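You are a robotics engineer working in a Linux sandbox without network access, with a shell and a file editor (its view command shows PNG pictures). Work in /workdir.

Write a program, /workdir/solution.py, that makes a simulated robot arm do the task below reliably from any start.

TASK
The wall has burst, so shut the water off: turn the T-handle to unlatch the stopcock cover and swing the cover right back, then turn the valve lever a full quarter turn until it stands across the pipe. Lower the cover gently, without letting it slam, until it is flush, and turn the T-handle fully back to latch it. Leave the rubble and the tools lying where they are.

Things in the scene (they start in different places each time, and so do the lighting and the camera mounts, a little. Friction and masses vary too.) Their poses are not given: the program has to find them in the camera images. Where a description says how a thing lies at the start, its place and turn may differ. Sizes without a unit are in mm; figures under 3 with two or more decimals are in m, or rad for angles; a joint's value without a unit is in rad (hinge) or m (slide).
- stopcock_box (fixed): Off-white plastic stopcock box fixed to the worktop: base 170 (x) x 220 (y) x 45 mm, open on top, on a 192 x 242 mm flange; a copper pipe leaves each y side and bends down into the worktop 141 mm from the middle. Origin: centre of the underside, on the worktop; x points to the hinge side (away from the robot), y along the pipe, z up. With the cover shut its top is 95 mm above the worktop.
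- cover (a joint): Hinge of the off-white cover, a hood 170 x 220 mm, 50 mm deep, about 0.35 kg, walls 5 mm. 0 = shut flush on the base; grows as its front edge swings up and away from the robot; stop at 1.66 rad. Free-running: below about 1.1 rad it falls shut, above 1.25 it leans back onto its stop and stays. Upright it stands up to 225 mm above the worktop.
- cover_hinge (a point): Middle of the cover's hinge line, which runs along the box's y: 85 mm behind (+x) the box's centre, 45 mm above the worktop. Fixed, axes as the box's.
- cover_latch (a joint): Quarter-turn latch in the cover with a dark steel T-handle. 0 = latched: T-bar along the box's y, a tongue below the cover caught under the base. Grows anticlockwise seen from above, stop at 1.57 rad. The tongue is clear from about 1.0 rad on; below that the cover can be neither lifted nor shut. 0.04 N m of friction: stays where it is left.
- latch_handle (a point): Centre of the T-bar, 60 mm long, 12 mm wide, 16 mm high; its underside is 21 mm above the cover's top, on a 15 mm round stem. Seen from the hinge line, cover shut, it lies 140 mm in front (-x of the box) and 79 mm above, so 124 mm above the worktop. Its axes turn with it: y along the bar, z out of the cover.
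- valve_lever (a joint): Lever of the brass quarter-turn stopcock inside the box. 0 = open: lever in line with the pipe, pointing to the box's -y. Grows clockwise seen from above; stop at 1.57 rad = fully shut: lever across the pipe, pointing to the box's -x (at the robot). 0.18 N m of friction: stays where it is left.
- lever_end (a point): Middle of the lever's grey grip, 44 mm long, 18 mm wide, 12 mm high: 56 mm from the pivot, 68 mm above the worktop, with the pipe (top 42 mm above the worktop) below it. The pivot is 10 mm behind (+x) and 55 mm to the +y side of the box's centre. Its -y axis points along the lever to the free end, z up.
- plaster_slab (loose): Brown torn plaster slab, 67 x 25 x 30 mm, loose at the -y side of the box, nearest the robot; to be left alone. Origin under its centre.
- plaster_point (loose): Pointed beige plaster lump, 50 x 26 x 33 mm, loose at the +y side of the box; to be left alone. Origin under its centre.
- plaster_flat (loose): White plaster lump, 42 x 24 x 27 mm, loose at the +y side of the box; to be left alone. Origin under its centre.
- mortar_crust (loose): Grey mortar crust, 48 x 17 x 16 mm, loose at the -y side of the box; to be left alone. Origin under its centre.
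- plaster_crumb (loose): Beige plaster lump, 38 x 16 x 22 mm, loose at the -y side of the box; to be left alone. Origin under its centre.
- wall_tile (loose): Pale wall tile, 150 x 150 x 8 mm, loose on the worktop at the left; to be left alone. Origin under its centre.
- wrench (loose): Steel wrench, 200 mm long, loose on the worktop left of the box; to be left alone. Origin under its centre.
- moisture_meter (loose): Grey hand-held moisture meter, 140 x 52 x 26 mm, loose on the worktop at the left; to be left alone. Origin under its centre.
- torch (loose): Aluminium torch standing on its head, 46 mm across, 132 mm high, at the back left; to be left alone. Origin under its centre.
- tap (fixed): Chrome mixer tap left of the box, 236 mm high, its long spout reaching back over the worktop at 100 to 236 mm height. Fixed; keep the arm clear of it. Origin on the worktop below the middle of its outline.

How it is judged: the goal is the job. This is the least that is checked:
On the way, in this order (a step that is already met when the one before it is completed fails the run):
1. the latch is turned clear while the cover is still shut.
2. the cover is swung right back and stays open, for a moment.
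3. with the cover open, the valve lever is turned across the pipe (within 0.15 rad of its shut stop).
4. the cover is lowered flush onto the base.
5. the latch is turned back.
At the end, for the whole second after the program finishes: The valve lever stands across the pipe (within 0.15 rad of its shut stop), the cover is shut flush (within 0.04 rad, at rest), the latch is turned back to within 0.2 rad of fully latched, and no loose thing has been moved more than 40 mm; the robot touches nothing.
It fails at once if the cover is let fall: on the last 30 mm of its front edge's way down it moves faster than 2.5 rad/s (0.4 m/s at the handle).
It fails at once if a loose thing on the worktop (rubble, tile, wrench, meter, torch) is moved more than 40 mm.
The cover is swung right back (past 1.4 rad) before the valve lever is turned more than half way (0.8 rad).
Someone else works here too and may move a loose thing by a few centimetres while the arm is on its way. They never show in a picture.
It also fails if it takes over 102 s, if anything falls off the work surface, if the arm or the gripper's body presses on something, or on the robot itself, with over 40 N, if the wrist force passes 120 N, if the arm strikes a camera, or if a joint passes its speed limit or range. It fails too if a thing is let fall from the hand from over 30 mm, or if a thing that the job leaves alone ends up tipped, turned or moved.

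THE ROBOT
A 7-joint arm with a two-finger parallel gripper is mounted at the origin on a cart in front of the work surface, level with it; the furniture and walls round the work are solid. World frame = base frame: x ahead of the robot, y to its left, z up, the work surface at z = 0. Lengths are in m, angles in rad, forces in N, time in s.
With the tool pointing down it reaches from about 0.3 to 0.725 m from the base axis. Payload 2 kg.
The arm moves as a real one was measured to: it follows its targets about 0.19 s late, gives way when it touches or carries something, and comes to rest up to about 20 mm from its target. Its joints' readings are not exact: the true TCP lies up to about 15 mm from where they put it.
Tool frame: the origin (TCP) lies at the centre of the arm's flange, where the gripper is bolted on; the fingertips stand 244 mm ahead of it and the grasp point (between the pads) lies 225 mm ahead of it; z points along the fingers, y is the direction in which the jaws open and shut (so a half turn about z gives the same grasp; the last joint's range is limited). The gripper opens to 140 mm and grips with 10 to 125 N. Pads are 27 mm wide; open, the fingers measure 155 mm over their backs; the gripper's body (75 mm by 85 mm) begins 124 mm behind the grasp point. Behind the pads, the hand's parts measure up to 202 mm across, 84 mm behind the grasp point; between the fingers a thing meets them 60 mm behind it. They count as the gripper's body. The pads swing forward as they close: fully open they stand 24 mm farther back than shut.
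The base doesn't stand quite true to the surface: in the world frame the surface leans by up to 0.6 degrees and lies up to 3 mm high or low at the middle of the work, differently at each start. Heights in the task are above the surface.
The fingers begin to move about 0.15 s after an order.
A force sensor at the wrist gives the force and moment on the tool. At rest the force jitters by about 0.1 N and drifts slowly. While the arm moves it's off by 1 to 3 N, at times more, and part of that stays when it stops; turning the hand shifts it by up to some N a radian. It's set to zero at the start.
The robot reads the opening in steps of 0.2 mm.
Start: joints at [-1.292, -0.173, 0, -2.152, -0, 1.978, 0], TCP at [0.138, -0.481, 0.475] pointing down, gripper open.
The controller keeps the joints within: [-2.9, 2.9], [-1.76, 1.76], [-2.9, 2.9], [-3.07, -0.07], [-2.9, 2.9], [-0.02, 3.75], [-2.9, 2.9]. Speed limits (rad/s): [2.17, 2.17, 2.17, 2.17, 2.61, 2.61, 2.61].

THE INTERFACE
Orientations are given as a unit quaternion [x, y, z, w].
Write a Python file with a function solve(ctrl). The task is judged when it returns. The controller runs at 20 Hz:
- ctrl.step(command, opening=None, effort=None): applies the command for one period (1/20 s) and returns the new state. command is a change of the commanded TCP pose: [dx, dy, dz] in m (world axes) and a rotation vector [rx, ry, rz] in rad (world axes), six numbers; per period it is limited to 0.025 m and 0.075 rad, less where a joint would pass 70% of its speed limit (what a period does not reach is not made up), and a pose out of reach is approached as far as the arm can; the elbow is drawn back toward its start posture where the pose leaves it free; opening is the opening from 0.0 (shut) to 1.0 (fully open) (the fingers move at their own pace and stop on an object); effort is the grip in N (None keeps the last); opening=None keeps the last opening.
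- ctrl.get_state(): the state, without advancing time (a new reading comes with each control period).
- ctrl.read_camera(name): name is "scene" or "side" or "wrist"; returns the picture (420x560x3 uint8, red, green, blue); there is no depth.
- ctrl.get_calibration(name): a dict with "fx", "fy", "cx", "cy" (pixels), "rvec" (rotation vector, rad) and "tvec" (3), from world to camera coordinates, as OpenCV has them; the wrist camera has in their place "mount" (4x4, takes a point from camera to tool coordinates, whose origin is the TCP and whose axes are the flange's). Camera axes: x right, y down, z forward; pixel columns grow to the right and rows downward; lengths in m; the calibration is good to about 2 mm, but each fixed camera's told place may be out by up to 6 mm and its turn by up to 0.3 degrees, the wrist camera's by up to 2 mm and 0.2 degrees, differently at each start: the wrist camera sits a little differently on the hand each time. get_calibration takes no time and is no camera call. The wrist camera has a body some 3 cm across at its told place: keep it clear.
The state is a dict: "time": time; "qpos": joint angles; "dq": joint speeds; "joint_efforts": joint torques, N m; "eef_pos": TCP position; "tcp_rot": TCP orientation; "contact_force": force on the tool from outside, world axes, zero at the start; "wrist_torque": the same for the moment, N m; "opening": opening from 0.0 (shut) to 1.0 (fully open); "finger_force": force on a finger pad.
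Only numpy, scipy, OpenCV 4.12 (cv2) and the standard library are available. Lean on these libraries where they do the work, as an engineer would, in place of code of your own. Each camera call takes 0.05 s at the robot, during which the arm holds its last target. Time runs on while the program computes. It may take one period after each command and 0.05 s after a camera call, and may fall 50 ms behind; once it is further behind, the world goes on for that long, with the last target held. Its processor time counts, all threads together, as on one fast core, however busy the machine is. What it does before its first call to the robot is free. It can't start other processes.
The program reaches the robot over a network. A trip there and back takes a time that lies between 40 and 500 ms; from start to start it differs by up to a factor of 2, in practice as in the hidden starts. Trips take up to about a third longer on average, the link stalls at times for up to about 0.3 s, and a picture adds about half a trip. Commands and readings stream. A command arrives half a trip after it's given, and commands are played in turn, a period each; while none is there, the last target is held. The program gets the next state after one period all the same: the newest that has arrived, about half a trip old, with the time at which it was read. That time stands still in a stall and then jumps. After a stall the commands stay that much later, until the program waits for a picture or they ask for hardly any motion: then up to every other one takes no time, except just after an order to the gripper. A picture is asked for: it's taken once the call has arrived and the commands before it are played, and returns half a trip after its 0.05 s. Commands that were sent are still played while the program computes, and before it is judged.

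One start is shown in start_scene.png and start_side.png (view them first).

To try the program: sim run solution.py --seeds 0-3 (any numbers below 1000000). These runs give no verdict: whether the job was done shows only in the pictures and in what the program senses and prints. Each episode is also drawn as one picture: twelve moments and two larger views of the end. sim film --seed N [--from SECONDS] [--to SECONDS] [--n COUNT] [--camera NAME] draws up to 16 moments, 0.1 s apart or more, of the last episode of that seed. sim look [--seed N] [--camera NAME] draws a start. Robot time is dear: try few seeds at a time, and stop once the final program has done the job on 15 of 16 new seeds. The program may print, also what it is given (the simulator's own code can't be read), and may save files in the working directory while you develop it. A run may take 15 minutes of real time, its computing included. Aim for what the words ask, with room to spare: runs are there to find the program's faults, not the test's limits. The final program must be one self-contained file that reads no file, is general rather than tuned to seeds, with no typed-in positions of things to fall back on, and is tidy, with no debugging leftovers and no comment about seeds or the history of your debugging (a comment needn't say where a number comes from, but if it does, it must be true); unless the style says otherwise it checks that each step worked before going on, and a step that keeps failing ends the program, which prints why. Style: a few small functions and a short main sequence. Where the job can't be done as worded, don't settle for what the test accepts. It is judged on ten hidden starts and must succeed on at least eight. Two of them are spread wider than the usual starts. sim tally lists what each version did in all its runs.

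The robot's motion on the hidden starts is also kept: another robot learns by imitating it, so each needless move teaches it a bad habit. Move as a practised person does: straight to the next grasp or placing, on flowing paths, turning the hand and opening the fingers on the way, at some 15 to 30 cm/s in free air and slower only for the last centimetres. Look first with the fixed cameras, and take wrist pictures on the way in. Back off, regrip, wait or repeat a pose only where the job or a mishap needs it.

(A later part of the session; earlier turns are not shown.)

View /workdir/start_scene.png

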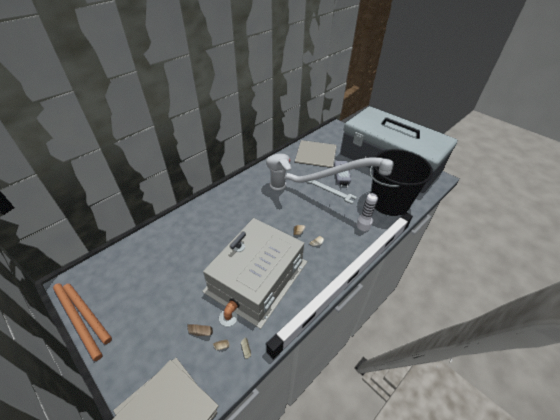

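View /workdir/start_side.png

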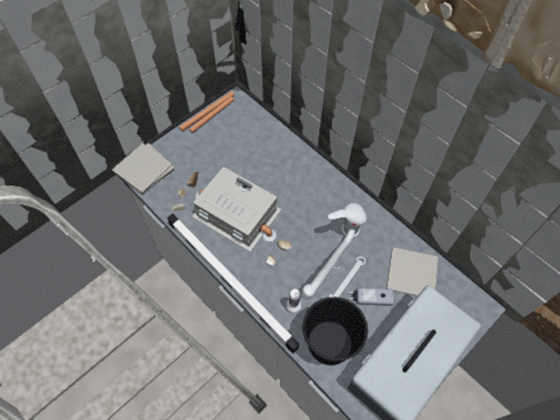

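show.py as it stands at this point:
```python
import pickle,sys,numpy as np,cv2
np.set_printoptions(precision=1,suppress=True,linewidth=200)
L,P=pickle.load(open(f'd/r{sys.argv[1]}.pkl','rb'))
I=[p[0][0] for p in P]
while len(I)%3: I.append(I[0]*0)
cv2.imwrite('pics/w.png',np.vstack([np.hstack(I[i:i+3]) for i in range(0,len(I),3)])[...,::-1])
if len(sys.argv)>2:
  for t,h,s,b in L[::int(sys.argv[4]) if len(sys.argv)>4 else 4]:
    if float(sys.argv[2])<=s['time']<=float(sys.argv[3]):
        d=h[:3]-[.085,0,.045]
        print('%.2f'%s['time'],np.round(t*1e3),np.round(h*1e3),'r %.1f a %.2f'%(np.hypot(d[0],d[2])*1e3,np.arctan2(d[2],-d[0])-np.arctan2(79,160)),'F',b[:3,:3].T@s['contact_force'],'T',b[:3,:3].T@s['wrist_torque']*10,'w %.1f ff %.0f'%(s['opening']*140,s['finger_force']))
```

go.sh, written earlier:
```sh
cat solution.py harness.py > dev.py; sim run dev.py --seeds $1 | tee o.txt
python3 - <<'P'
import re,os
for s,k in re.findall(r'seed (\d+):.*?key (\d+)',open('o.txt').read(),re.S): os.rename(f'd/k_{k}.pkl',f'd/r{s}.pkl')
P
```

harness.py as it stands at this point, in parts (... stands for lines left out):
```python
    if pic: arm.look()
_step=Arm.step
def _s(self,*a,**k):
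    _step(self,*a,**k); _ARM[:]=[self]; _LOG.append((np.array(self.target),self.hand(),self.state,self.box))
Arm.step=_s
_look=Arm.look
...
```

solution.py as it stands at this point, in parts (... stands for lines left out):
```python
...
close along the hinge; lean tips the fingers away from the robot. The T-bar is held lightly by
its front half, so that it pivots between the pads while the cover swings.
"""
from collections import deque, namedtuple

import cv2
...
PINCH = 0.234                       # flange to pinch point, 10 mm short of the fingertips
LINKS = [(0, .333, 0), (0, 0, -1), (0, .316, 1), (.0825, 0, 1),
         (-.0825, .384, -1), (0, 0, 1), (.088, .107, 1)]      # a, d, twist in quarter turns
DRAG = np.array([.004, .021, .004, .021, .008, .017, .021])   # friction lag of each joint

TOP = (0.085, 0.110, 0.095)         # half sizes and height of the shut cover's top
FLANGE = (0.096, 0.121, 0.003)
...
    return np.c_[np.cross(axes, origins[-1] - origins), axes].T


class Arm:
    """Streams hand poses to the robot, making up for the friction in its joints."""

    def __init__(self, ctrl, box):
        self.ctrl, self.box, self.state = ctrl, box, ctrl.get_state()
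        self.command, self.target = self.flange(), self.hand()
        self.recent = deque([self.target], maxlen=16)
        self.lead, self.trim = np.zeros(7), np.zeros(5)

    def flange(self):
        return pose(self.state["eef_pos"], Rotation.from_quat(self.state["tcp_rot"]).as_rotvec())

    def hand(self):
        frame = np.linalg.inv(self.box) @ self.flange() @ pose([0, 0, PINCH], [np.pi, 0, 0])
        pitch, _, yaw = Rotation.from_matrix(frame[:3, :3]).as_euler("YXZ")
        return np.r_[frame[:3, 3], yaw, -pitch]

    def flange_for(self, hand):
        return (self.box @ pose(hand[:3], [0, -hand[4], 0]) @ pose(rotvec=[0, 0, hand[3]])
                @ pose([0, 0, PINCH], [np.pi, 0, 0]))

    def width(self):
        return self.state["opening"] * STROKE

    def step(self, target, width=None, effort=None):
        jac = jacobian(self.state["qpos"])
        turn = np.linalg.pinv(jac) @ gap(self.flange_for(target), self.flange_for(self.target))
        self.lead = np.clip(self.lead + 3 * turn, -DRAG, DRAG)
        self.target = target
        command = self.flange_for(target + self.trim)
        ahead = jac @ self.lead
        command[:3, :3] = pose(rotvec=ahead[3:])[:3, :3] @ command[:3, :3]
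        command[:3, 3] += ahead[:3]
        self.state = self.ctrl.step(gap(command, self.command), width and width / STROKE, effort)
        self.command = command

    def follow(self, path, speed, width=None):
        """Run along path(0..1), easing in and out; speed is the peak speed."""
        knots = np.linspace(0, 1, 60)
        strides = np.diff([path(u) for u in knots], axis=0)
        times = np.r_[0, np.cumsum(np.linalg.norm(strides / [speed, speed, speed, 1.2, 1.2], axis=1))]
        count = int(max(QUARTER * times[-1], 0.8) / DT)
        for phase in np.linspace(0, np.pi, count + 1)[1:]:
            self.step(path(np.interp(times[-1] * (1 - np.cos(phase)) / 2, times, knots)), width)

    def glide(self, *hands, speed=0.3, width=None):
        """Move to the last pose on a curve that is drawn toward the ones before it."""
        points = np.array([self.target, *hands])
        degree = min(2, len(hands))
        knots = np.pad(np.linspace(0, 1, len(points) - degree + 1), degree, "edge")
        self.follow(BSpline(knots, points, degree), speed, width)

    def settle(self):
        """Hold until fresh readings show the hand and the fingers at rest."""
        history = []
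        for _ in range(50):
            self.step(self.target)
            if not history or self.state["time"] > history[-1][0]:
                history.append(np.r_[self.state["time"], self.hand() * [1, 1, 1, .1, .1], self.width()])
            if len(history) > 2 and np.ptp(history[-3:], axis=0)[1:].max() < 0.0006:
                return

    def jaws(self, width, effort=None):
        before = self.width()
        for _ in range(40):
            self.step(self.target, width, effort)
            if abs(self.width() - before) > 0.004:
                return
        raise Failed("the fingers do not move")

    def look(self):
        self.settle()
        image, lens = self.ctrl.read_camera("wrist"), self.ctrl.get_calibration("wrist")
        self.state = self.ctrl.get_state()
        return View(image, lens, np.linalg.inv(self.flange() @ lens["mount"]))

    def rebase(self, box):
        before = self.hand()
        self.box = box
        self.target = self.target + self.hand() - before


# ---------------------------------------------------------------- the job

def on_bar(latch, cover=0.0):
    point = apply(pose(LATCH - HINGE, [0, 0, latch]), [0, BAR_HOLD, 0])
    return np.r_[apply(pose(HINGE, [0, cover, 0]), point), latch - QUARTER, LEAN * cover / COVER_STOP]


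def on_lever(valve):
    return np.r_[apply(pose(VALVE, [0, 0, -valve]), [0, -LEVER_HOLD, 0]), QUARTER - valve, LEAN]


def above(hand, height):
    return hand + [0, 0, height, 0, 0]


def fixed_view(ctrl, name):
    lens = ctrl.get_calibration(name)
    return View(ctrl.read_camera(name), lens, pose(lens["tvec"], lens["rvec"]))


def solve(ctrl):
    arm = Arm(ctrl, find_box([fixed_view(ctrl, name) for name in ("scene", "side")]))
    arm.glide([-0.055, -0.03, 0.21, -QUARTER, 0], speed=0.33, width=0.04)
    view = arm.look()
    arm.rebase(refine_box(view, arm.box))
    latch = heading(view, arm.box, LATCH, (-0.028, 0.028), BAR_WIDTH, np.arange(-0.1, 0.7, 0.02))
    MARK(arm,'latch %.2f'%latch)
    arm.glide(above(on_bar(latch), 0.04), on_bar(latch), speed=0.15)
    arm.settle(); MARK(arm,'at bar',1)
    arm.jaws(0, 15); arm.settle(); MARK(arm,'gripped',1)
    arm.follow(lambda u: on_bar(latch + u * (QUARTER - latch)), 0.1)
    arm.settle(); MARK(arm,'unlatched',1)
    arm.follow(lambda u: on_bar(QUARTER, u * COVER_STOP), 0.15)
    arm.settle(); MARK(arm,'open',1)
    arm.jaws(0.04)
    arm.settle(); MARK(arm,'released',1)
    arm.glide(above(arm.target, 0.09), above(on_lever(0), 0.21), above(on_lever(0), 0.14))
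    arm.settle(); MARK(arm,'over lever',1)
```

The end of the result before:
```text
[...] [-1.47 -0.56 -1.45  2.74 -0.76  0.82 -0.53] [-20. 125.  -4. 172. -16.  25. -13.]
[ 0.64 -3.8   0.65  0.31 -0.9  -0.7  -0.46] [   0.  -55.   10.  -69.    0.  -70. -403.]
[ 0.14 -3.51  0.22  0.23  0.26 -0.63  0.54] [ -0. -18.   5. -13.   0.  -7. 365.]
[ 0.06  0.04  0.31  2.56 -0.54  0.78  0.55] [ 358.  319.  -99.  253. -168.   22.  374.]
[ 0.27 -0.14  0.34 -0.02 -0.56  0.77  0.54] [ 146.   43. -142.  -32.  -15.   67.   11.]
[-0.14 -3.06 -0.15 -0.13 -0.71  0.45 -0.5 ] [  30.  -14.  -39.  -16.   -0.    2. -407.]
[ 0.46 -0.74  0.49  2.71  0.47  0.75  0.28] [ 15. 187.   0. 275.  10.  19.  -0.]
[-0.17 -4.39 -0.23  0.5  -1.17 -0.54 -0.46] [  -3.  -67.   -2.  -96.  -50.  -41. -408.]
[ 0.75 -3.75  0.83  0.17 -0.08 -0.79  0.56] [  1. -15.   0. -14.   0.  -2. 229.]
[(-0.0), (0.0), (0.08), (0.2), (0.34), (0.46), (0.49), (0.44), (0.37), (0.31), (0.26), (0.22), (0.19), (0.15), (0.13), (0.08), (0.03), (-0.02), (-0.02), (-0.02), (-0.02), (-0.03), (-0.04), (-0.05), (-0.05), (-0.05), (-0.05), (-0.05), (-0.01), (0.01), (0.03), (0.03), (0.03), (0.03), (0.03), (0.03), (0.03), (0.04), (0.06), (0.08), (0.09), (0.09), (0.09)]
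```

```bash
cd /workdir; python3 - <<'E'
s=open('solution.py').read()
s=s.replace('''DRAG = np.array([.004, .021, .004, .021, .008, .017, .021])   # friction lag of each joint
''','''JOINT_STIFFNESS = np.diag([40, 30, 50, 25, 35, 25, 10])
TOOL_STIFFNESS = np.diag([400, 400, 400, 15, 15, 15])
FRICTION = np.array([[-.8, -2.3, -.8, -.1, -.8, -.55, -.5],   # torque that turns each joint back
                     [.8, 0, .8, 1.8, .5, .75, .53]])         # and forward
''').replace("from collections import deque, namedtuple","from collections import namedtuple")
s=s[:s.index('class Arm')]+'''class Arm:
    """Streams hand poses to the robot, leading them by what the joints' friction holds back."""

    def __init__(self, ctrl, box):
        self.ctrl, self.box, self.state = ctrl, box, ctrl.get_state()
        self.command, self.target, self.friction = self.flange(), self.hand(), np.zeros(7)

    def flange(self):
        return pose(self.state["eef_pos"], Rotation.from_quat(self.state["tcp_rot"]).as_rotvec())

    def hand(self):
        frame = np.linalg.inv(self.box) @ self.flange() @ pose([0, 0, PINCH], [np.pi, 0, 0])
        pitch, _, yaw = Rotation.from_matrix(frame[:3, :3]).as_euler("YXZ")
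        return np.r_[frame[:3, 3], yaw, -pitch]

    def flange_for(self, hand):
        return (self.box @ pose(hand[:3], [0, -hand[4], 0]) @ pose(rotvec=[0, 0, hand[3]])
                @ pose([0, 0, PINCH], [np.pi, 0, 0]))

    def width(self):
        return self.state["opening"] * STROKE

    def holds(self, width):
        return abs(self.width() - width) < 0.004 and self.state["finger_force"] > 5

    def near(self, hand, distance, angle):
        error = self.hand() - hand
        return np.linalg.norm(error[:3]) < distance and abs(error[3]) < angle

    def rebase(self, box):
        """Adopt a better box pose without moving."""
        before, self.box = self.hand(), box
        self.target = self.target + self.hand() - before

    def step(self, target, width=None, effort=None):
        jac, elbow = jacobian(self.state["qpos"]), self.state["qpos"] * np.eye(7)[2]
        inverse, command = np.linalg.pinv(jac), self.flange_for(target)
        turn = inverse @ gap(command, self.flange_for(self.target))
        turn -= 0.03 * (elbow - inverse @ jac @ elbow)          # the elbow drifts back
        self.friction = np.clip(self.friction + turn / 0.012 * np.ptp(FRICTION, axis=0), *FRICTION)
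        lead = jac @ np.linalg.solve(JOINT_STIFFNESS + jac.T @ TOOL_STIFFNESS @ jac, self.friction)
        command[:3, :3] = pose(rotvec=lead[3:])[:3, :3] @ command[:3, :3]
        command[:3, 3] += lead[:3]
        self.state = self.ctrl.step(gap(command, self.command), width and width / STROKE, effort)
        self.command, self.target = command, target

    def follow(self, path, start, end, speed, width=None):
        """Run from path(start) to path(end), easing in and out; speed is the peak speed."""
        knots = np.linspace(start, end, 60)
        strides = np.diff([path(u) for u in knots], axis=0) / [speed, speed, speed, 1.3, 1.3]
        times = np.r_[0, np.cumsum(np.linalg.norm(strides, axis=1))]
        for phase in np.linspace(0, np.pi, int(max(QUARTER * times[-1], 0.8) / DT) + 2)[1:]:
            self.step(path(np.interp(times[-1] * (1 - np.cos(phase)) / 2, times, knots)), width)

    def glide(self, *hands, speed=0.32):
        """Move, jaws open, to the last pose on a curve that is drawn toward the ones before it."""
        points, degree = np.array([self.target, *hands]), min(2, len(hands))
        knots = np.pad(np.linspace(0, 1, len(points) - degree + 1), degree, "edge")
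        self.follow(BSpline(knots, points, degree), 0, 1, speed, OPEN)

    def until(self, done, width=None, effort=None):
        """Hold the pose until done() is true; False if it is not within two seconds."""
        for _ in range(int(2 / DT)):
            self.step(self.target, width, effort)
            if done():
                return True
        return False

    def settle(self):
        """Hold until the readings have caught up and show the hand at rest."""
        recent = {}

        def still():
            recent[self.state["time"]] = self.hand() * [1, 1, 1, 0.1, 0.1]
            return len(recent) > 3 and np.ptp(list(recent.values())[-3:], axis=0).max() < 0.0007
        self.until(still)

    def look(self):
        self.settle()
        image, lens = self.ctrl.read_camera("wrist"), self.ctrl.get_calibration("wrist")
        self.state = self.ctrl.get_state()
        return View(image, lens, np.linalg.inv(self.flange() @ lens["mount"]))


# ---------------------------------------------------------------- the job

def on_bar(latch, cover=0.0):
    point = apply(pose(LATCH - HINGE, [0, 0, latch]), [0, BAR_HOLD, 0])
    return np.r_[apply(pose(HINGE, [0, cover, 0]), point), latch - QUARTER, LEAN * cover / COVER_STOP]


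def on_cover(cover):
    return on_bar(QUARTER, cover)


def on_lever(valve):
    return np.r_[apply(pose(VALVE, [0, 0, -valve]), [0, -LEVER_HOLD, 0]), QUARTER - valve, LEAN]


def above(hand, height):
    return hand + [0, 0, height, 0, 0]


def fixed_view(ctrl, name):
    lens = ctrl.get_calibration(name)
    return View(ctrl.read_camera(name), lens, pose(lens["tvec"], lens["rvec"]))


def grip(arm, width, effort):
    arm.settle(); MARK(arm,'arrived',1)
    if not arm.until(lambda: arm.holds(width), 0, effort):
        raise Failed('no grip')
    MARK(arm,'gripped')


def release(arm):
    arm.settle(); MARK(arm,'before rel',1)
    arm.until(lambda: arm.width() > 0.03, OPEN)
    MARK(arm,'released',1)


def solve(ctrl):
    arm = Arm(ctrl, find_box([fixed_view(ctrl, name) for name in ("scene", "side")]))
    arm.glide([-0.055, -0.02, 0.21, -QUARTER, 0])
    view = arm.look()
    arm.rebase(refine_box(view, arm.box))
    latch = heading(view, arm.box, LATCH, (-0.028, 0.028), BAR_WIDTH, np.arange(-0.1, 0.7, 0.02))
    MARK(arm,'latch %.2f'%latch)
    arm.glide(above(on_bar(latch), 0.04), on_bar(latch), speed=0.15)
    grip(arm, BAR_WIDTH, 15)
    arm.follow(on_bar, latch, QUARTER, 0.1)
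    MARK(arm,'unlatched')
    arm.follow(on_cover, 0, COVER_STOP, 0.17)
    release(arm)
    arm.glide(above(arm.target, 0.09), above(on_lever(0), 0.21), above(on_lever(0), 0.14))
    valve = -heading(arm.look(), arm.box, VALVE, (0.036, 0.076), LEVER_WIDTH, np.arange(-0.8, 0.2, 0.02))
    MARK(arm,'valve %.2f'%valve)
    arm.glide(above(on_lever(valve), 0.06), on_lever(valve), speed=0.2)
    grip(arm, LEVER_WIDTH, 25)
    arm.follow(on_lever, valve, QUARTER + 0.02, 0.12)
    release(arm)
    arm.glide(above(arm.target, 0.22), above(on_cover(COVER_STOP), 0.09), on_cover(COVER_STOP))
    grip(arm, BAR_WIDTH, 15)
    arm.follow(on_cover, COVER_STOP, 0, 0.14)
    arm.settle(); MARK(arm,'shut',1)
    arm.follow(on_bar, QUARTER, -0.02, 0.1)
    release(arm)
    arm.glide(above(arm.target, 0.09), speed=0.2)
    MARK(arm,'end',1)
'''
s=s.replace('''PINCH = ''','''OPEN = 0.040                        # opening between grips
PINCH = ''',1)
open('solution.py','w').write(s)
E
sed -i 's/self.state,self.box))/dict(self.state,cmd=self.command,fr=self.friction),self.box))/' harness.py
bash go.sh 2,8; python3 show.py 8 3 40 5
```

View /workdir/pics/w.png

```text
seed 2: ran (36.57 s, 0.06 s of it while the program computed)
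  peaks (forces smoothed over 0.04 s; joint_speed as a share of its limit): {'wrist_N': 9.51, 'joint_speed': 0.48}
  printed:
    key 48741
      3.5 latch 0.14   err [-1.  -1.4  0.6  2.5 -0.6] w 39.9 F [ 0.5 -0.8  0.3] Tz 0.01 ff 0
      5.0 arrived      err [-0.8 -1.4 -2.3  1.1 -4.5] w 39.9 F [ 0.3 -0.6 -0.3] Tz 0.01 ff 0
      5.8 gripped      err [ 0.1 -0.8 -1.4  1.7 -0.8] w 11.6 F [ 3.3  1.  -0.1] Tz 0.02 ff 15
      7.6 unlatched    err [   4.7    6.5   -1.4 -125.1   10.1] w 11.6 F [ 2.   2.4 -2.4] Tz -0.01 ff 17
     10.7 before rel   err [-13.    6.   -0.8   1.1 -23.8] w 11.2 F [-8.3  1.3  4. ] Tz 0.14 ff 21
     11.6 released     err [-5.4  4.5  1.   2.1 -5.4] w 38.5 F [-0.1  0.1  0. ] Tz -0.00 ff 0
     15.2 valve 0.20   err [-3.7  2.2 -0.1 -2.3 -3.3] w 39.9 F [-1.4  0.2 -0. ] Tz 0.01 ff 0
     16.8 arrived      err [-1.7  1.3 -3.1  1.1 -4.5] w 39.9 F [-0.7  0.  -0.3] Tz -0.00 ff 0
     17.8 gripped      err [-0.4  1.4 -2.3  0.6 -0.8] w 18.0 F [-4.   0.3  2.2] Tz 0.27 ff 27
     20.4 before rel   err [-7.6  6.5 -2.2 26.1 -7.5] w 16.9 F [-3.6  2.4  0.3] Tz 0.50 ff 24
     21.3 released     err [-6.5  6.1 -1.9 16.3 -6.5] w 30.8 F [-0.8  1.2 -0.4] Tz 0.02 ff 0
     24.4 arrived      err [ 2.2 -1.2 -3.8  1.9  1.7] w 39.9 F [-0.  -0.2  0.6] Tz -0.01 ff 0
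     25.3 gripped      err [ 2.4  6.8 -3.1  1.   4.9] w 11.2 F [ 1.4 -1.1  0.3] Tz -0.20 ff 19
     29.1 shut         err [ 2.7  4.6  2.   4.8 17.5] w 11.2 F [ 1.1  2.3 -1.8] Tz 0.00 ff 18
     32.2 before rel   err [-0.6  4.2 -2.1 16.3  2.4] w 11.2 F [-0.3  0.5 -1.7] Tz 0.21 ff 18
     33.2 released     err [-0.9  3.1 -1.7  9.4 -0.3] w 39.2 F [-0.2 -1.  -0.4] Tz 0.01 ff 0
     34.5 end          err [  1.1  -0.8 -35.7   0.4  -1.8] w 39.9 F [ 0.3 -0.7 -0.6] Tz 0.01 ff 0
seed 8: ran (36.22 s, 0.05 s of it while the program computed)
  peaks (forces smoothed over 0.04 s; joint_speed as a share of its limit): {'wrist_N': 10.65, 'joint_speed': 0.53}
  printed:
    key 52960
      4.6 latch 0.06   err [ 2.8 -0.9 -0.   2.5 10.8] w 39.9 F [0.1 0.4 0.1] Tz 0.00 ff 0
      6.0 arrived      err [-0.4 -1.1 -2.6 -0.5 -3.4] w 39.9 F [ 0.2 -0.   0.3] Tz -0.00 ff 0
      6.8 gripped      err [ 0.1 -1.4 -2.8  0.3 -2.6] w 11.9 F [-0.8  0.4  1. ] Tz 0.00 ff 18
      8.7 unlatched    err [   4.7    5.    -2.7 -102.4    7.3] w 11.9 F [ 4.3  2.5 -2.3] Tz -0.06 ff 17
     11.9 before rel   err [-12.9   6.4  -0.5   4.8 -28.1] w 11.4 F [-6.   2.5  3.6] Tz 0.19 ff 21
     12.9 released     err [ -6.3   4.1   1.    3.1 -10.8] w 33.7 F [ 3.1 -0.1  0.6] Tz -0.03 ff 0
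     16.5 valve 0.22   err [-2.2  1.5 -1.6 -0.8 -5.9] w 39.9 F [2.8 2.8 0.5] Tz 0.01 ff 0
     18.1 arrived      err [-1.3  0.8 -2.9  2.7 -6.3] w 39.9 F [3.6 2.5 0.6] Tz 0.01 ff 0
     18.9 gripped      err [ 0.3  0.2 -2.   2.7 -1.3] w 18.0 F [1.5 3.  6.2] Tz 0.31 ff 23
     21.2 before rel   err [ -5.3   5.1  -2.9  22.2 -13.7] w 16.9 F [ 1.5  2.3 -0.2] Tz 0.49 ff 25
     22.0 released     err [-3.1  4.7 -1.6 10.6 -6.1] w 37.2 F [3.  0.3 0.2] Tz -0.03 ff 0
     25.0 arrived      err [-0.2 -2.3 -5.1  0.4 -0.6] w 39.9 F [3.  0.2 0.3] Tz -0.03 ff 0
     25.8 gripped      err [ 1.   7.3 -4.4  1.7  2.1] w 11.6 F [-2.8 -1.   2. ] Tz 0.02 ff 18
     29.4 shut         err [15.6  4.   5.2  2.5 31.7] w 11.2 F [ 5.6  1.5 -0.3] Tz -0.03 ff 15
     32.1 before rel   err [ -0.4 -11.7   5.2  13.2   4.3] w 11.2 F [-1.7 -3.6  2.9] Tz 0.26 ff 15
     32.9 released     err [-0.7 -9.6  3.8  9.   1.3] w 33.5 F [-0.3 -0.   0.2] Tz -0.01 ff 0
     34.3 end          err [  1.5  -4.6 -23.    5.   -0.5] w 39.9 F [-0.   0.4  0.5] Tz -0.00 ff 0
seed 2 drawn, picture: /workdir/pics/film_19_2.png
seed 8 drawn, picture: /workdir/pics/film_19_8.png
2 run
3.17 [  -75.   -35.   211. -1569.    -0.] [ -151.   -89.   219. -1563.    13.] r 293.0 a 0.18 F [0.5 1.  0.1] T [ 0.8 -0.9  0. ] w 39.9 ff 0
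3.42 [  -58.   -22.   210. -1571.    -0.] [ -110.   -58.   215. -1566.    10.] r 258.4 a 0.26 F [-0.   0.6  0.4] T [ 0.6 -0.7  0. ] w 39.9 ff 0
3.67 [  -55.   -20.   210. -1571.     0.] [  -78.   -37.   212. -1564.     5.] r 233.8 a 0.34 F [0.8 0.3 0.4] T [ 0.6 -0.9 -0. ] w 39.9 ff 0
3.92 [  -55.   -20.   210. -1571.     0.] [  -58.   -22.   210. -1564.     8.] r 218.6 a 0.40 F [ 0.9  1.3 -0.4] T [ 1.  -1.   0.1] w 39.9 ff 0
4.17 [  -55.   -20.   210. -1571.     0.] [  -53.   -21.   210. -1567.    10.] r 214.7 a 0.42 F [-0.1  0.  -0.2] T [ 0.  -0.6  0.1] w 39.9 ff 0
4.88 [  -56.    -9.   195. -1534.     0.] [  -53.   -16.   202. -1536.    11.] r 209.0 a 0.39 F [-0.1  0.5  0.1] T [ 0.2 -0.4  0. ] w 39.9 ff 0
5.13 [  -56.     8.   170. -1520.     0.] [  -54.   -13.   198. -1534.     5.] r 206.9 a 0.37 F [ 0.  -0.3  0.6] T [-0.4 -0.4 -0.1] w 39.9 ff 0
5.38 [  -56.    19.   138. -1512.     0.] [  -55.     4.   177. -1522.     2.] r 192.0 a 0.30 F [-0.7 -0.2  0.1] T [ 0.4 -0.5  0.1] w 39.9 ff 0
5.63 [  -56.    20.   124. -1511.     0.] [  -56.    18.   144. -1511.    -1.] r 172.1 a 0.15 F [-0.   0.4  0.5] T [ 0.8 -0.6 -0. ] w 39.9 ff 0
5.88 [  -56.    20.   124. -1511.     0.] [  -57.    20.   123. -1510.    -4.] r 161.9 a 0.04 F [-0.3  0.2 -0.5] T [ 0.2 -0.7  0.1] w 39.9 ff 0
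6.13 [  -56.    20.   124. -1511.     0.] [  -56.    19.   121. -1511.    -3.] r 160.6 a 0.04 F [ 0.1 -0.1  0.3] T [ 0.2 -0.7 -0. ] w 39.9 ff 0
6.59 [  -56.    20.   124. -1511.     0.] [  -56.    19.   121. -1510.    -3.] r 160.4 a 0.04 F [ 0.2 -0.2  0.1] T [ 0.3 -0.7 -0. ] w 39.9 ff 0
6.84 [  -56.    20.   124. -1511.     0.] [  -56.    19.   121. -1511.    -3.] r 160.3 a 0.04 F [-0.8  0.4  1. ] T [1.8 1.2 0. ] w 11.9 ff 18
7.09 [  -57.    20.   124. -1447.     0.] [  -56.    19.   121. -1510.    -3.] r 160.3 a 0.04 F [-0.5  0.   2.6] T [0.2 1.8 0.2] w 11.9 ff 18
7.34 [  -61.    19.   124. -1267.     0.] [  -57.    19.   121. -1460.    -3.] r 160.9 a 0.04 F [-1.   0.6  0.6] T [ 2.5  4.3 -0.8] w 11.9 ff 17
7.59 [  -66.    17.   124. -1001.     0.] [  -59.    18.   121. -1303.    -2.] r 163.1 a 0.03 F [ 1.5  0.2 -0.9] T [ 1.3 -2.6 -0.6] w 11.9 ff 17
7.84 [ -70.   13.  124. -693.    0.] [  -63.    17.   121. -1056.     0.] r 166.2 a 0.02 F [ 1.4  0.9 -1.4] T [ 2.  -3.3 -0.5] w 11.9 ff 17
8.09 [ -73.    8.  124. -396.    0.] [ -66.   14.  121. -757.    3.] r 169.4 a 0.01 F [ 2.7  1.1 -1.9] T [ 2.8 -4.3 -0.5] w 11.9 ff 17
8.34 [ -75.    3.  124. -159.    0.] [ -69.   10.  121. -459.    6.] r 171.7 a 0.00 F [ 4.3  1.  -2.3] T [ 3.5 -5.3 -0.6] w 11.9 ff 17
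8.59 [-75.   0. 124. -23.   0.] [ -70.    7.  121. -210.    7.] r 172.8 a -0.00 F [ 4.2  1.4 -2.3] T [ 3.9 -5.8 -0.5] w 11.9 ff 17
8.85 [-75.   0. 125.   0.   1.] [-70.   4. 121. -49.   7.] r 173.1 a -0.00 F [ 5.   1.9 -3.1] T [ 3.8 -6.9 -0.5] w 11.9 ff 17
9.09 [-69.   0. 134.   0.   9.] [-70.   4. 121.  -5.   8.] r 173.1 a -0.00 F [ 5.6  1.2 -3.2] T [ 2.4 -8.1 -0.7] w 11.9 ff 16
9.34 [-57.   0. 152.   0.  25.] [-68.   3. 125.   0.   9.] r 173.0 a 0.02 F [ 3.6  1.7 -4.2] T [ 3.1 -2.6 -0.5] w 11.9 ff 17
9.59 [-37.   0. 175.   0.  48.] [-59.   3. 141.   1.  21.] r 173.2 a 0.13 F [ 3.8  2.  -4. ] T [ 2.9 -1.8 -0.4] w 11.9 ff 17
9.84 [ -7.   0. 198.   0.  76.] [-40.   4. 164.   3.  48.] r 173.1 a 0.30 F [ 4.8  1.5 -5.7] T [ 1.9 -3.1 -0.6] w 11.9 ff 18
10.09 [ 31.   0. 215.   0. 107.] [-17.   4. 184.   7.  63.] r 172.5 a 0.48 F [ 2.5  1.9 -5.9] T [ 1.9  5.  -0.9] w 11.9 ff 20
10.34 [ 72.   0. 223.   0. 138.] [ 14.   4. 201.   1.  84.] r 171.2 a 0.68 F [ 0.8  0.6 -4.7] T [-2.4 15.9 -0.9] w 11.9 ff 23
10.59 [111.   0. 222.   0. 167.] [ 39.   4. 210.  -2.  81.] r 171.3 a 0.84 F [-4.   1.5 -1.1] T [-0.9 31.7 -0.7] w 11.9 ff 27
10.84 [143.   0. 214.   0. 191.] [ 86.   5. 215.  -2. 131.] r 170.1 a 1.12 F [-0.3  1.7 -1. ] T [ 1.1 15.2 -1. ] w 11.6 ff 15
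11.02 [165.   0. 205.   0. 209.] [114.   6. 212.  -1. 155.] r 169.5 a 1.28 F [ 1.   2.6 -0.4] T [ 1.9 15.  -0.6] w 11.4 ff 16
11.34 [176.   0. 198.   0. 218.] [147.   6. 203.   3. 180.] r 170.0 a 1.48 F [0.9 1.7 0.3] T [ 2.8 15.2  1.1] w 11.4 ff 17
11.59 [178.   0. 197.   0. 220.] [155.   6. 201.   3. 184.] r 170.4 a 1.53 F [-0.5  2.2  2. ] T [ 3.6 20.6  1.5] w 11.4 ff 22
11.84 [178.   0. 197.   0. 220.] [165.   6. 197.   5. 193.] r 171.7 a 1.60 F [0.2 2.4 2.7] T [ 4.5 18.   1.3] w 11.4 ff 22
12.09 [178.   0. 197.   0. 220.] [165.   6. 197.   5. 192.] r 171.7 a 1.60 F [-6.2  2.6  4.9] T [ 5.8 35.   2.1] w 11.4 ff 21
12.72 [178.   0. 197.   0. 220.] [165.   6. 197.   5. 192.] r 171.7 a 1.60 F [-6.2  2.6  5.6] T [ 6.  35.2  1.9] w 11.4 ff 21
12.98 [178.   0. 197.   0. 220.] [176.   1. 198.   0. 219.] r 178.0 a 1.65 F [ 2.7 -0.   0.1] T [-1.3  3.9 -0.4] w 39.9 ff 0
13.23 [178.   0. 197.   0. 220.] [179.  -0. 196.  -1. 222.] r 177.8 a 1.67 F [ 2.7  0.2 -0.4] T [-1.   4.4 -0.3] w 39.9 ff 0
13.69 [178.  -0. 210.   4. 220.] [180.  -0. 197.  -1. 223.] r 178.8 a 1.67 F [ 2.7  0.1 -0.1] T [-0.9  4.6 -0.3] w 39.9 ff 0
13.94 [171.  -0. 241.  66. 220.] [180.  -1. 203.   1. 223.] r 184.9 a 1.65 F [ 3.   0.5 -0.9] T [-0.9  4.4 -0.4] w 39.9 ff 0
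14.19 [152.  -0. 269. 247. 220.] [177.  -0. 232.  53. 224.] r 208.0 a 1.57 F [3.6 0.  0.1] T [-0.9  3.3 -0.4] w 39.9 ff 0
14.44 [124.  -0. 281. 506. 220.] [163.  -0. 266. 212. 229.] r 234.2 a 1.45 F [3.6 0.6 0.6] T [-0.5  4.2 -0.3] w 39.9 ff 0
14.69 [ 93.  -1. 283. 796. 220.] [139.  -3. 282. 453. 228.] r 242.8 a 1.34 F [3.5 0.2 0.7] T [-1.1  4.1 -0.3] w 39.9 ff 0
14.94 [  62.   -1.  278. 1082.  220.] [108.  -5. 285. 736. 219.] r 240.7 a 1.21 F [3.6 1.3 0.6] T [-1.2  4.1  0.3] w 39.9 ff 0
15.19 [  36.   -1.  265. 1332.  220.] [ 79.  -5. 281. 992. 215.] r 236.3 a 1.09 F [ 3.3  2.2 -0.3] T [-1.1  3.5 -0.1] w 39.9 ff 0
15.44 [  17.   -1.  242. 1507.  220.] [  50.   -2.  271. 1251.  213.] r 228.6 a 0.96 F [2.9 2.6 1.1] T [-1.3  3.6  0.1] w 39.9 ff 0
15.69 [  10.   -1.  216. 1568.  220.] [  26.    2.  251. 1452.  213.] r 214.5 a 0.83 F [3.5 2.7 1. ] T [-1.3  3.6  0.3] w 39.9 ff 0
15.94 [  10.   -1.  208. 1571.  220.] [  12.    1.  223. 1550.  213.] r 192.0 a 0.72 F [3.5 2.6 0.1] T [-1.6  3.2  0.2] w 39.9 ff 0
16.19 [  10.   -1.  208. 1571.  220.] [   7.    1.  207. 1569.  212.] r 179.4 a 0.66 F [ 3.   2.7 -0.5] T [-1.4  3.5  0.1] w 39.9 ff 0
16.68 [   9.   -1.  202. 1556.  220.] [   8.    0.  206. 1570.  214.] r 179.0 a 0.67 F [2.9 2.8 0.4] T [-1.4  3.3  0.1] w 39.9 ff 0
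16.93 [   5.   -0.  172. 1480.  220.] [   8.   -0.  205. 1561.  216.] r 177.3 a 0.66 F [3.2 3.3 1.7] T [-1.4  3.1  0.2] w 39.9 ff 0
17.19 [   0.    0.  125. 1394.  220.] [   6.    0.  179. 1494.  219.] r 155.3 a 0.58 F [3.  3.1 1.4] T [-1.3  3.2  0.1] w 39.9 ff 0
17.43 [  -2.    0.   84. 1355.  220.] [   1.    1.  133. 1414.  217.] r 122.0 a 0.35 F [3.8 2.8 0.9] T [-1.4  3.6  0.1] w 39.9 ff 0
17.60 [  -2.    0.   68. 1351.  220.] [  -2.    1.  102. 1377.  216.] r 104.3 a 0.12 F [ 2.3  2.4 -0.1] T [-1.4  3.7  0. ] w 39.9 ff 0
17.93 [  -2.    0.   68. 1351.  220.] [  -4.    1.   66. 1354.  212.] r 91.8 a -0.22 F [3.2 2.1 0. ] T [-1.4  3.5  0.1] w 39.9 ff 0
18.18 [  -2.    0.   68. 1351.  220.] [  -3.    1.   65. 1353.  215.] r 90.6 a -0.23 F [3.4 2.7 0.7] T [-1.3  3.3  0. ] w 39.9 ff 0
18.74 [  -2.    0.   68. 1351.  220.] [  -3.    1.   65. 1354.  215.] r 90.5 a -0.23 F [3.3 2.8 0.3] T [-1.3  3.4  0.1] w 39.9 ff 0
18.99 [  -2.    0.   68. 1349.  220.] [  -2.    1.   66. 1353.  219.] r 89.5 a -0.22 F [1.6 1.8 3.4] T [-4.1  9.4  1.8] w 18.0 ff 27
19.24 [  -6.    1.   68. 1272.  220.] [  -2.    1.   66. 1353.  219.] r 89.5 a -0.22 F [1.4 2.7 3.7] T [-1.2  9.3  2.5] w 18.0 ff 27
19.49 [ -15.    5.   68. 1099.  220.] [  -6.    1.   66. 1297.  217.] r 92.9 a -0.23 F [ 3.5  3.1 -0. ] T [-3.3  4.5  1.9] w 18.0 ff 26
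19.74 [-27.  13.  68. 856. 220.] [ -14.    5.   66. 1143.  212.] r 101.6 a -0.25 F [2.3 2.2 1.3] T [-6.9  6.5  2.4] w 18.0 ff 25
19.99 [-37.  24.  68. 583. 220.] [-26.  12.  66. 922. 210.] r 113.2 a -0.27 F [1.6 1.6 1. ] T [-8.9 10.2  2.4] w 17.8 ff 24
20.24 [-43.  37.  68. 323. 220.] [-38.  24.  66. 654. 208.] r 124.9 a -0.29 F [2.2 0.6 0.3] T [-5.7 11.3  2.6] w 17.6 ff 24
20.49 [-46.  48.  68. 117. 220.] [-46.  38.  66. 388. 207.] r 133.1 a -0.30 F [0.9 2.3 0.4] T [-1.9 10.9  3.3] w 17.1 ff 24
20.74 [-46.  55.  68.  -0. 220.] [-50.  51.  65. 174. 206.] r 136.8 a -0.31 F [1.  1.9 0.2] T [ 0.6 11.6  3.8] w 16.9 ff 24
21.00 [-46.  56.  68. -20. 220.] [-51.  59.  65.  39. 206.] r 137.7 a -0.31 F [ 1.2  1.8 -0.1] T [ 1.7 11.3  4.2] w 16.9 ff 24
21.24 [-46.  56.  68. -20. 220.] [-51.  61.  65.   2. 206.] r 137.8 a -0.31 F [ 1.5  2.3 -0.2] T [ 2.9 11.4  4.9] w 16.9 ff 25
21.70 [-46.  56.  68. -20. 220.] [-51.  61.  65.  -1. 206.] r 137.8 a -0.31 F [ 1.5  2.5 -0.3] T [ 3.1 11.5  5. ] w 16.9 ff 25
21.95 [-46.  56.  68. -20. 220.] [-51.  61.  65.  -4. 208.] r 137.3 a -0.31 F [ 1.9 -0.3 -0.2] T [-1.2  5.1 -0.1] w 24.9 ff 0
22.20 [-46.  56.  68. -20. 220.] [-47.  59.  69. -18. 222.] r 133.7 a -0.28 F [ 2.2 -0.3  0.5] T [-0.9  4.4 -0.2] w 39.9 ff 0
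22.66 [-46.  56.  77. -20. 220.] [-46.  59.  69. -19. 223.] r 133.6 a -0.28 F [2.4 0.  0.2] T [-0.8  4.4 -0.2] w 39.9 ff 0
22.91 [-45.  56. 112. -20. 220.] [-47.  59.  72. -19. 222.] r 134.6 a -0.25 F [ 1.9  0.1 -0.4] T [-0.8  5.2 -0.2] w 39.9 ff 0
23.15 [-38.  54. 170. -19. 220.] [-43.  59. 100. -19. 219.] r 139.0 a -0.05 F [ 2.4  0.2 -0.7] T [-0.7  4.5 -0.3] w 39.9 ff 0
23.41 [-15.  48. 238. -17. 220.] [-36.  58. 157. -20. 221.] r 165.1 a 0.29 F [ 2.1 -0.2 -0.3] T [-0.8  4.8 -0.2] w 39.9 ff 0
23.66 [ 44.  34. 285. -12. 220.] [-21.  53. 229. -20. 230.] r 212.2 a 0.59 F [3.1 0.4 0.4] T [-0.4  4.4 -0.2] w 39.9 ff 0
23.91 [116.  16. 282.  -6. 220.] [ 22.  39. 290. -14. 243.] r 253.0 a 0.86 F [ 1.9 -0.5  1.7] T [-0.6  5.4 -0.2] w 39.9 ff 0
24.16 [164.   3. 249.  -1. 220.] [ 93.  19. 295.  -7. 246.] r 250.5 a 1.14 F [ 2.1 -0.7  1.7] T [-1.1  4.6 -0.3] w 39.9 ff 0
24.41 [177.   0. 211.  -0. 220.] [155.   4. 256.  -3. 241.] r 222.5 a 1.43 F [3.7 0.1 0.9] T [-1.2  3.  -0.5] w 39.9 ff 0
24.66 [178.   0. 197.   0. 220.] [173.  -2. 208.  -0. 218.] r 184.7 a 1.61 F [ 3.2 -0.5 -1.4] T [-1.   4.5 -0.3] w 39.9 ff 0
24.91 [178.   0. 197.   0. 220.] [177.  -2. 192.   0. 218.] r 173.6 a 1.67 F [ 2.9  0.1 -0.1] T [-0.7  4.3 -0.3] w 39.9 ff 0
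25.16 [178.   0. 197.   0. 220.] [178.  -2. 192.   0. 220.] r 174.2 a 1.67 F [2.8 0.1 0.4] T [-0.8  4.4 -0.4] w 39.9 ff 0
25.62 [178.   0. 197.   0. 220.] [178.  -2. 192.   0. 220.] r 174.3 a 1.68 F [2.8 0.2 0.4] T [-0.8  4.4 -0.3] w 39.9 ff 0
25.88 [178.   0. 197.   0. 220.] [179.   7. 193.   2. 222.] r 175.2 a 1.68 F [-1.8  2.8  2.1] T [ 9.2 18.6  3. ] w 11.6 ff 18
26.06 [173.   0. 200.   0. 216.] [179.   7. 193.   2. 222.] r 175.2 a 1.68 F [-2.   2.4  2.5] T [ 5.8 18.8  2.5] w 11.6 ff 18
26.38 [161.   0. 206.   0. 206.] [179.   7. 193.   2. 222.] r 175.2 a 1.68 F [0.  2.3 0. ] T [ 5.5 13.6  2.3] w 11.6 ff 18
26.62 [142.   0. 214.   0. 190.] [177.   7. 194.   2. 221.] r 175.2 a 1.67 F [ 4.1  1.7 -3.4] T [2.7 0.5 2. ] w 11.6 ff 18
26.88 [116.   0. 221.   0. 171.] [167.   7. 200.   2. 211.] r 175.1 a 1.60 F [ 4.4  2.2 -3.7] T [ 1.9 -1.9  1.6] w 11.6 ff 20
27.12 [ 86.   0. 223.   0. 148.] [150.   7. 207.   4. 197.] r 174.6 a 1.49 F [ 5.4  1.8 -4.4] T [ 1.4 -4.2  1.1] w 11.6 ff 22
27.38 [ 52.   0. 220.   0. 123.] [126.   6. 214.   4. 181.] r 173.8 a 1.35 F [ 5.3  1.3 -4.6] T [ 1.9 -5.   0.2] w 11.6 ff 21
27.63 [ 19.   0. 211.   0.  97.] [ 96.   6. 217.   2. 161.] r 172.3 a 1.17 F [ 4.7  1.8 -3.6] T [ 1.5 -6.2 -0.1] w 11.6 ff 19
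27.88 [-11.   0. 195.   0.  72.] [ 62.   5. 214.   2. 132.] r 170.7 a 0.97 F [ 4.5  1.7 -3.4] T [ 0.3 -6.   0.1] w 11.4 ff 14
28.12 [-35.   0. 177.   0.  49.] [ 26.   5. 204.   1. 101.] r 169.3 a 0.76 F [ 4.6  0.9 -3.3] T [-0.  -7.3 -0.6] w 11.4 ff 14
28.38 [-54.   0. 157.   0.  30.] [ -4.   4. 188.   0.  76.] r 168.3 a 0.55 F [ 4.7  1.2 -3.4] T [-0.  -7.8 -0.7] w 11.2 ff 15
28.62 [-66.   0. 141.   0.  14.] [-28.   4. 169.   0.  56.] r 167.8 a 0.37 F [ 5.8  0.5 -3.3] T [ 0.  -9.5 -0.6] w 11.2 ff 15
28.88 [-72.   0. 129.   0.   4.] [-45.   4. 150.   1.  42.] r 167.4 a 0.22 F [ 6.2  0.8 -3.2] T [ -0.1 -11.6  -0.4] w 11.2 ff 15
29.13 [-75.   0. 124.   0.   0.] [-56.   4. 135.   2.  32.] r 167.2 a 0.11 F [ 6.   0.8 -3.1] T [ -0.2 -13.4  -0.2] w 11.2 ff 15
29.38 [-75.   0. 124.   0.   0.] [-59.   4. 129.   2.  32.] r 167.2 a 0.07 F [ 5.6  1.5 -0.3] T [ 2.9 -9.7 -0.3] w 11.2 ff 15
29.84 [-75.   0. 124.  -2.   0.] [-60.   4. 129.   2.  32.] r 167.2 a 0.07 F [6.  1.5 1.7] T [  2.9 -11.9  -0.2] w 11.2 ff 15
30.08 [-75.   2. 124. -87.   0.] [-60.   4. 129.   2.  32.] r 167.2 a 0.07 F [5.8 1.5 1.8] T [  3.  -11.9   0.1] w 11.2 ff 15
30.34 [ -74.    6.  124. -279.    0.] [-60.   4. 129. -65.  32.] r 167.2 a 0.07 F [5.8 1.4 2.3] T [  2.9 -12.    0.3] w 11.2 ff 15
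30.59 [ -72.   10.  124. -550.    0.] [ -59.    5.  129. -236.   32.] r 167.1 a 0.07 F [ 5.7 -0.5  1.9] T [ -3.4 -11.6   0.1] w 11.2 ff 15
30.84 [ -68.   15.  124. -858.    0.] [ -59.    6.  129. -489.   31.] r 166.8 a 0.07 F [ 5.5 -1.9 -0.4] T [ -9.3 -13.    0. ] w 11.2 ff 15
31.09 [  -63.    18.   124. -1157.     0.] [ -58.    7.  129. -788.   31.] r 166.0 a 0.07 F [ 1.2 -2.7  2.9] T [-11.2  -1.2   0. ] w 11.2 ff 15
31.34 [  -58.    20.   124. -1400.     0.] [  -57.     8.   129. -1088.    25.] r 165.2 a 0.08 F [ 1.6 -4.4  1.7] T [-13.9  -2.9   0.1] w 11.2 ff 15
31.59 [  -55.    20.   124. -1552.     0.] [  -56.     8.   129. -1344.    13.] r 164.2 a 0.08 F [ 0.5 -4.   2.9] T [-14.5   0.8   0.2] w 11.2 ff 15
31.84 [  -55.    20.   124. -1591.     0.] [  -55.     8.   129. -1515.     7.] r 163.6 a 0.08 F [-1.4 -3.7  3. ] T [-14.6   2.9   0.4] w 11.2 ff 15
32.09 [  -55.    20.   124. -1591.     0.] [  -55.     8.   129. -1577.     4.] r 163.4 a 0.08 F [-1.6 -3.5  3. ] T [-14.5   3.2   2.3] w 11.2 ff 15
32.34 [  -55.    20.   124. -1591.     0.] [  -55.     8.   129. -1578.     4.] r 163.4 a 0.08 F [-1.6 -3.7  2.9] T [-14.6   3.1   2.7] w 11.2 ff 15
32.82 [  -55.    20.   124. -1591.     0.] [  -55.     8.   129. -1578.     4.] r 163.4 a 0.08 F [-1.2 -3.9  1.1] T [-13.2   4.2   1.5] w 12.1 ff 4
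33.06 [  -55.    20.   124. -1591.     0.] [  -56.    15.   125. -1582.    -4.] r 161.8 a 0.06 F [ 0.1  0.7 -0.1] T [ 1.2 -0.8  0.1] w 39.9 ff 0
33.52 [  -55.    20.   127. -1591.     0.] [  -55.    17.   124. -1582.    -5.] r 160.9 a 0.05 F [0.  0.4 0.2] T [ 0.8 -0.9  0.1] w 39.9 ff 0
33.77 [  -55.    20.   157. -1591.     0.] [  -54.    17.   125. -1582.    -4.] r 160.7 a 0.06 F [ 0.  -0.1 -0.5] T [ 0.8 -1.   0. ] w 39.9 ff 0
34.02 [  -55.    20.   196. -1591.     0.] [  -54.    16.   148. -1584.    -6.] r 172.3 a 0.18 F [ 0.1  0.3 -0.4] T [ 0.7 -1.   0. ] w 39.9 ff 0
34.27 [  -55.    20.   214. -1591.     0.] [  -53.    15.   191. -1586.    -1.] r 201.0 a 0.35 F [-0.   0.4  0.5] T [ 0.7 -0.8 -0. ] w 39.9 ff 0
34.52 [  -55.    20.   214. -1591.     0.] [  -54.    15.   217. -1587.     5.] r 220.6 a 0.43 F [0.2 0.5 1.1] T [ 0.6 -0.5  0.1] w 39.9 ff 0
```

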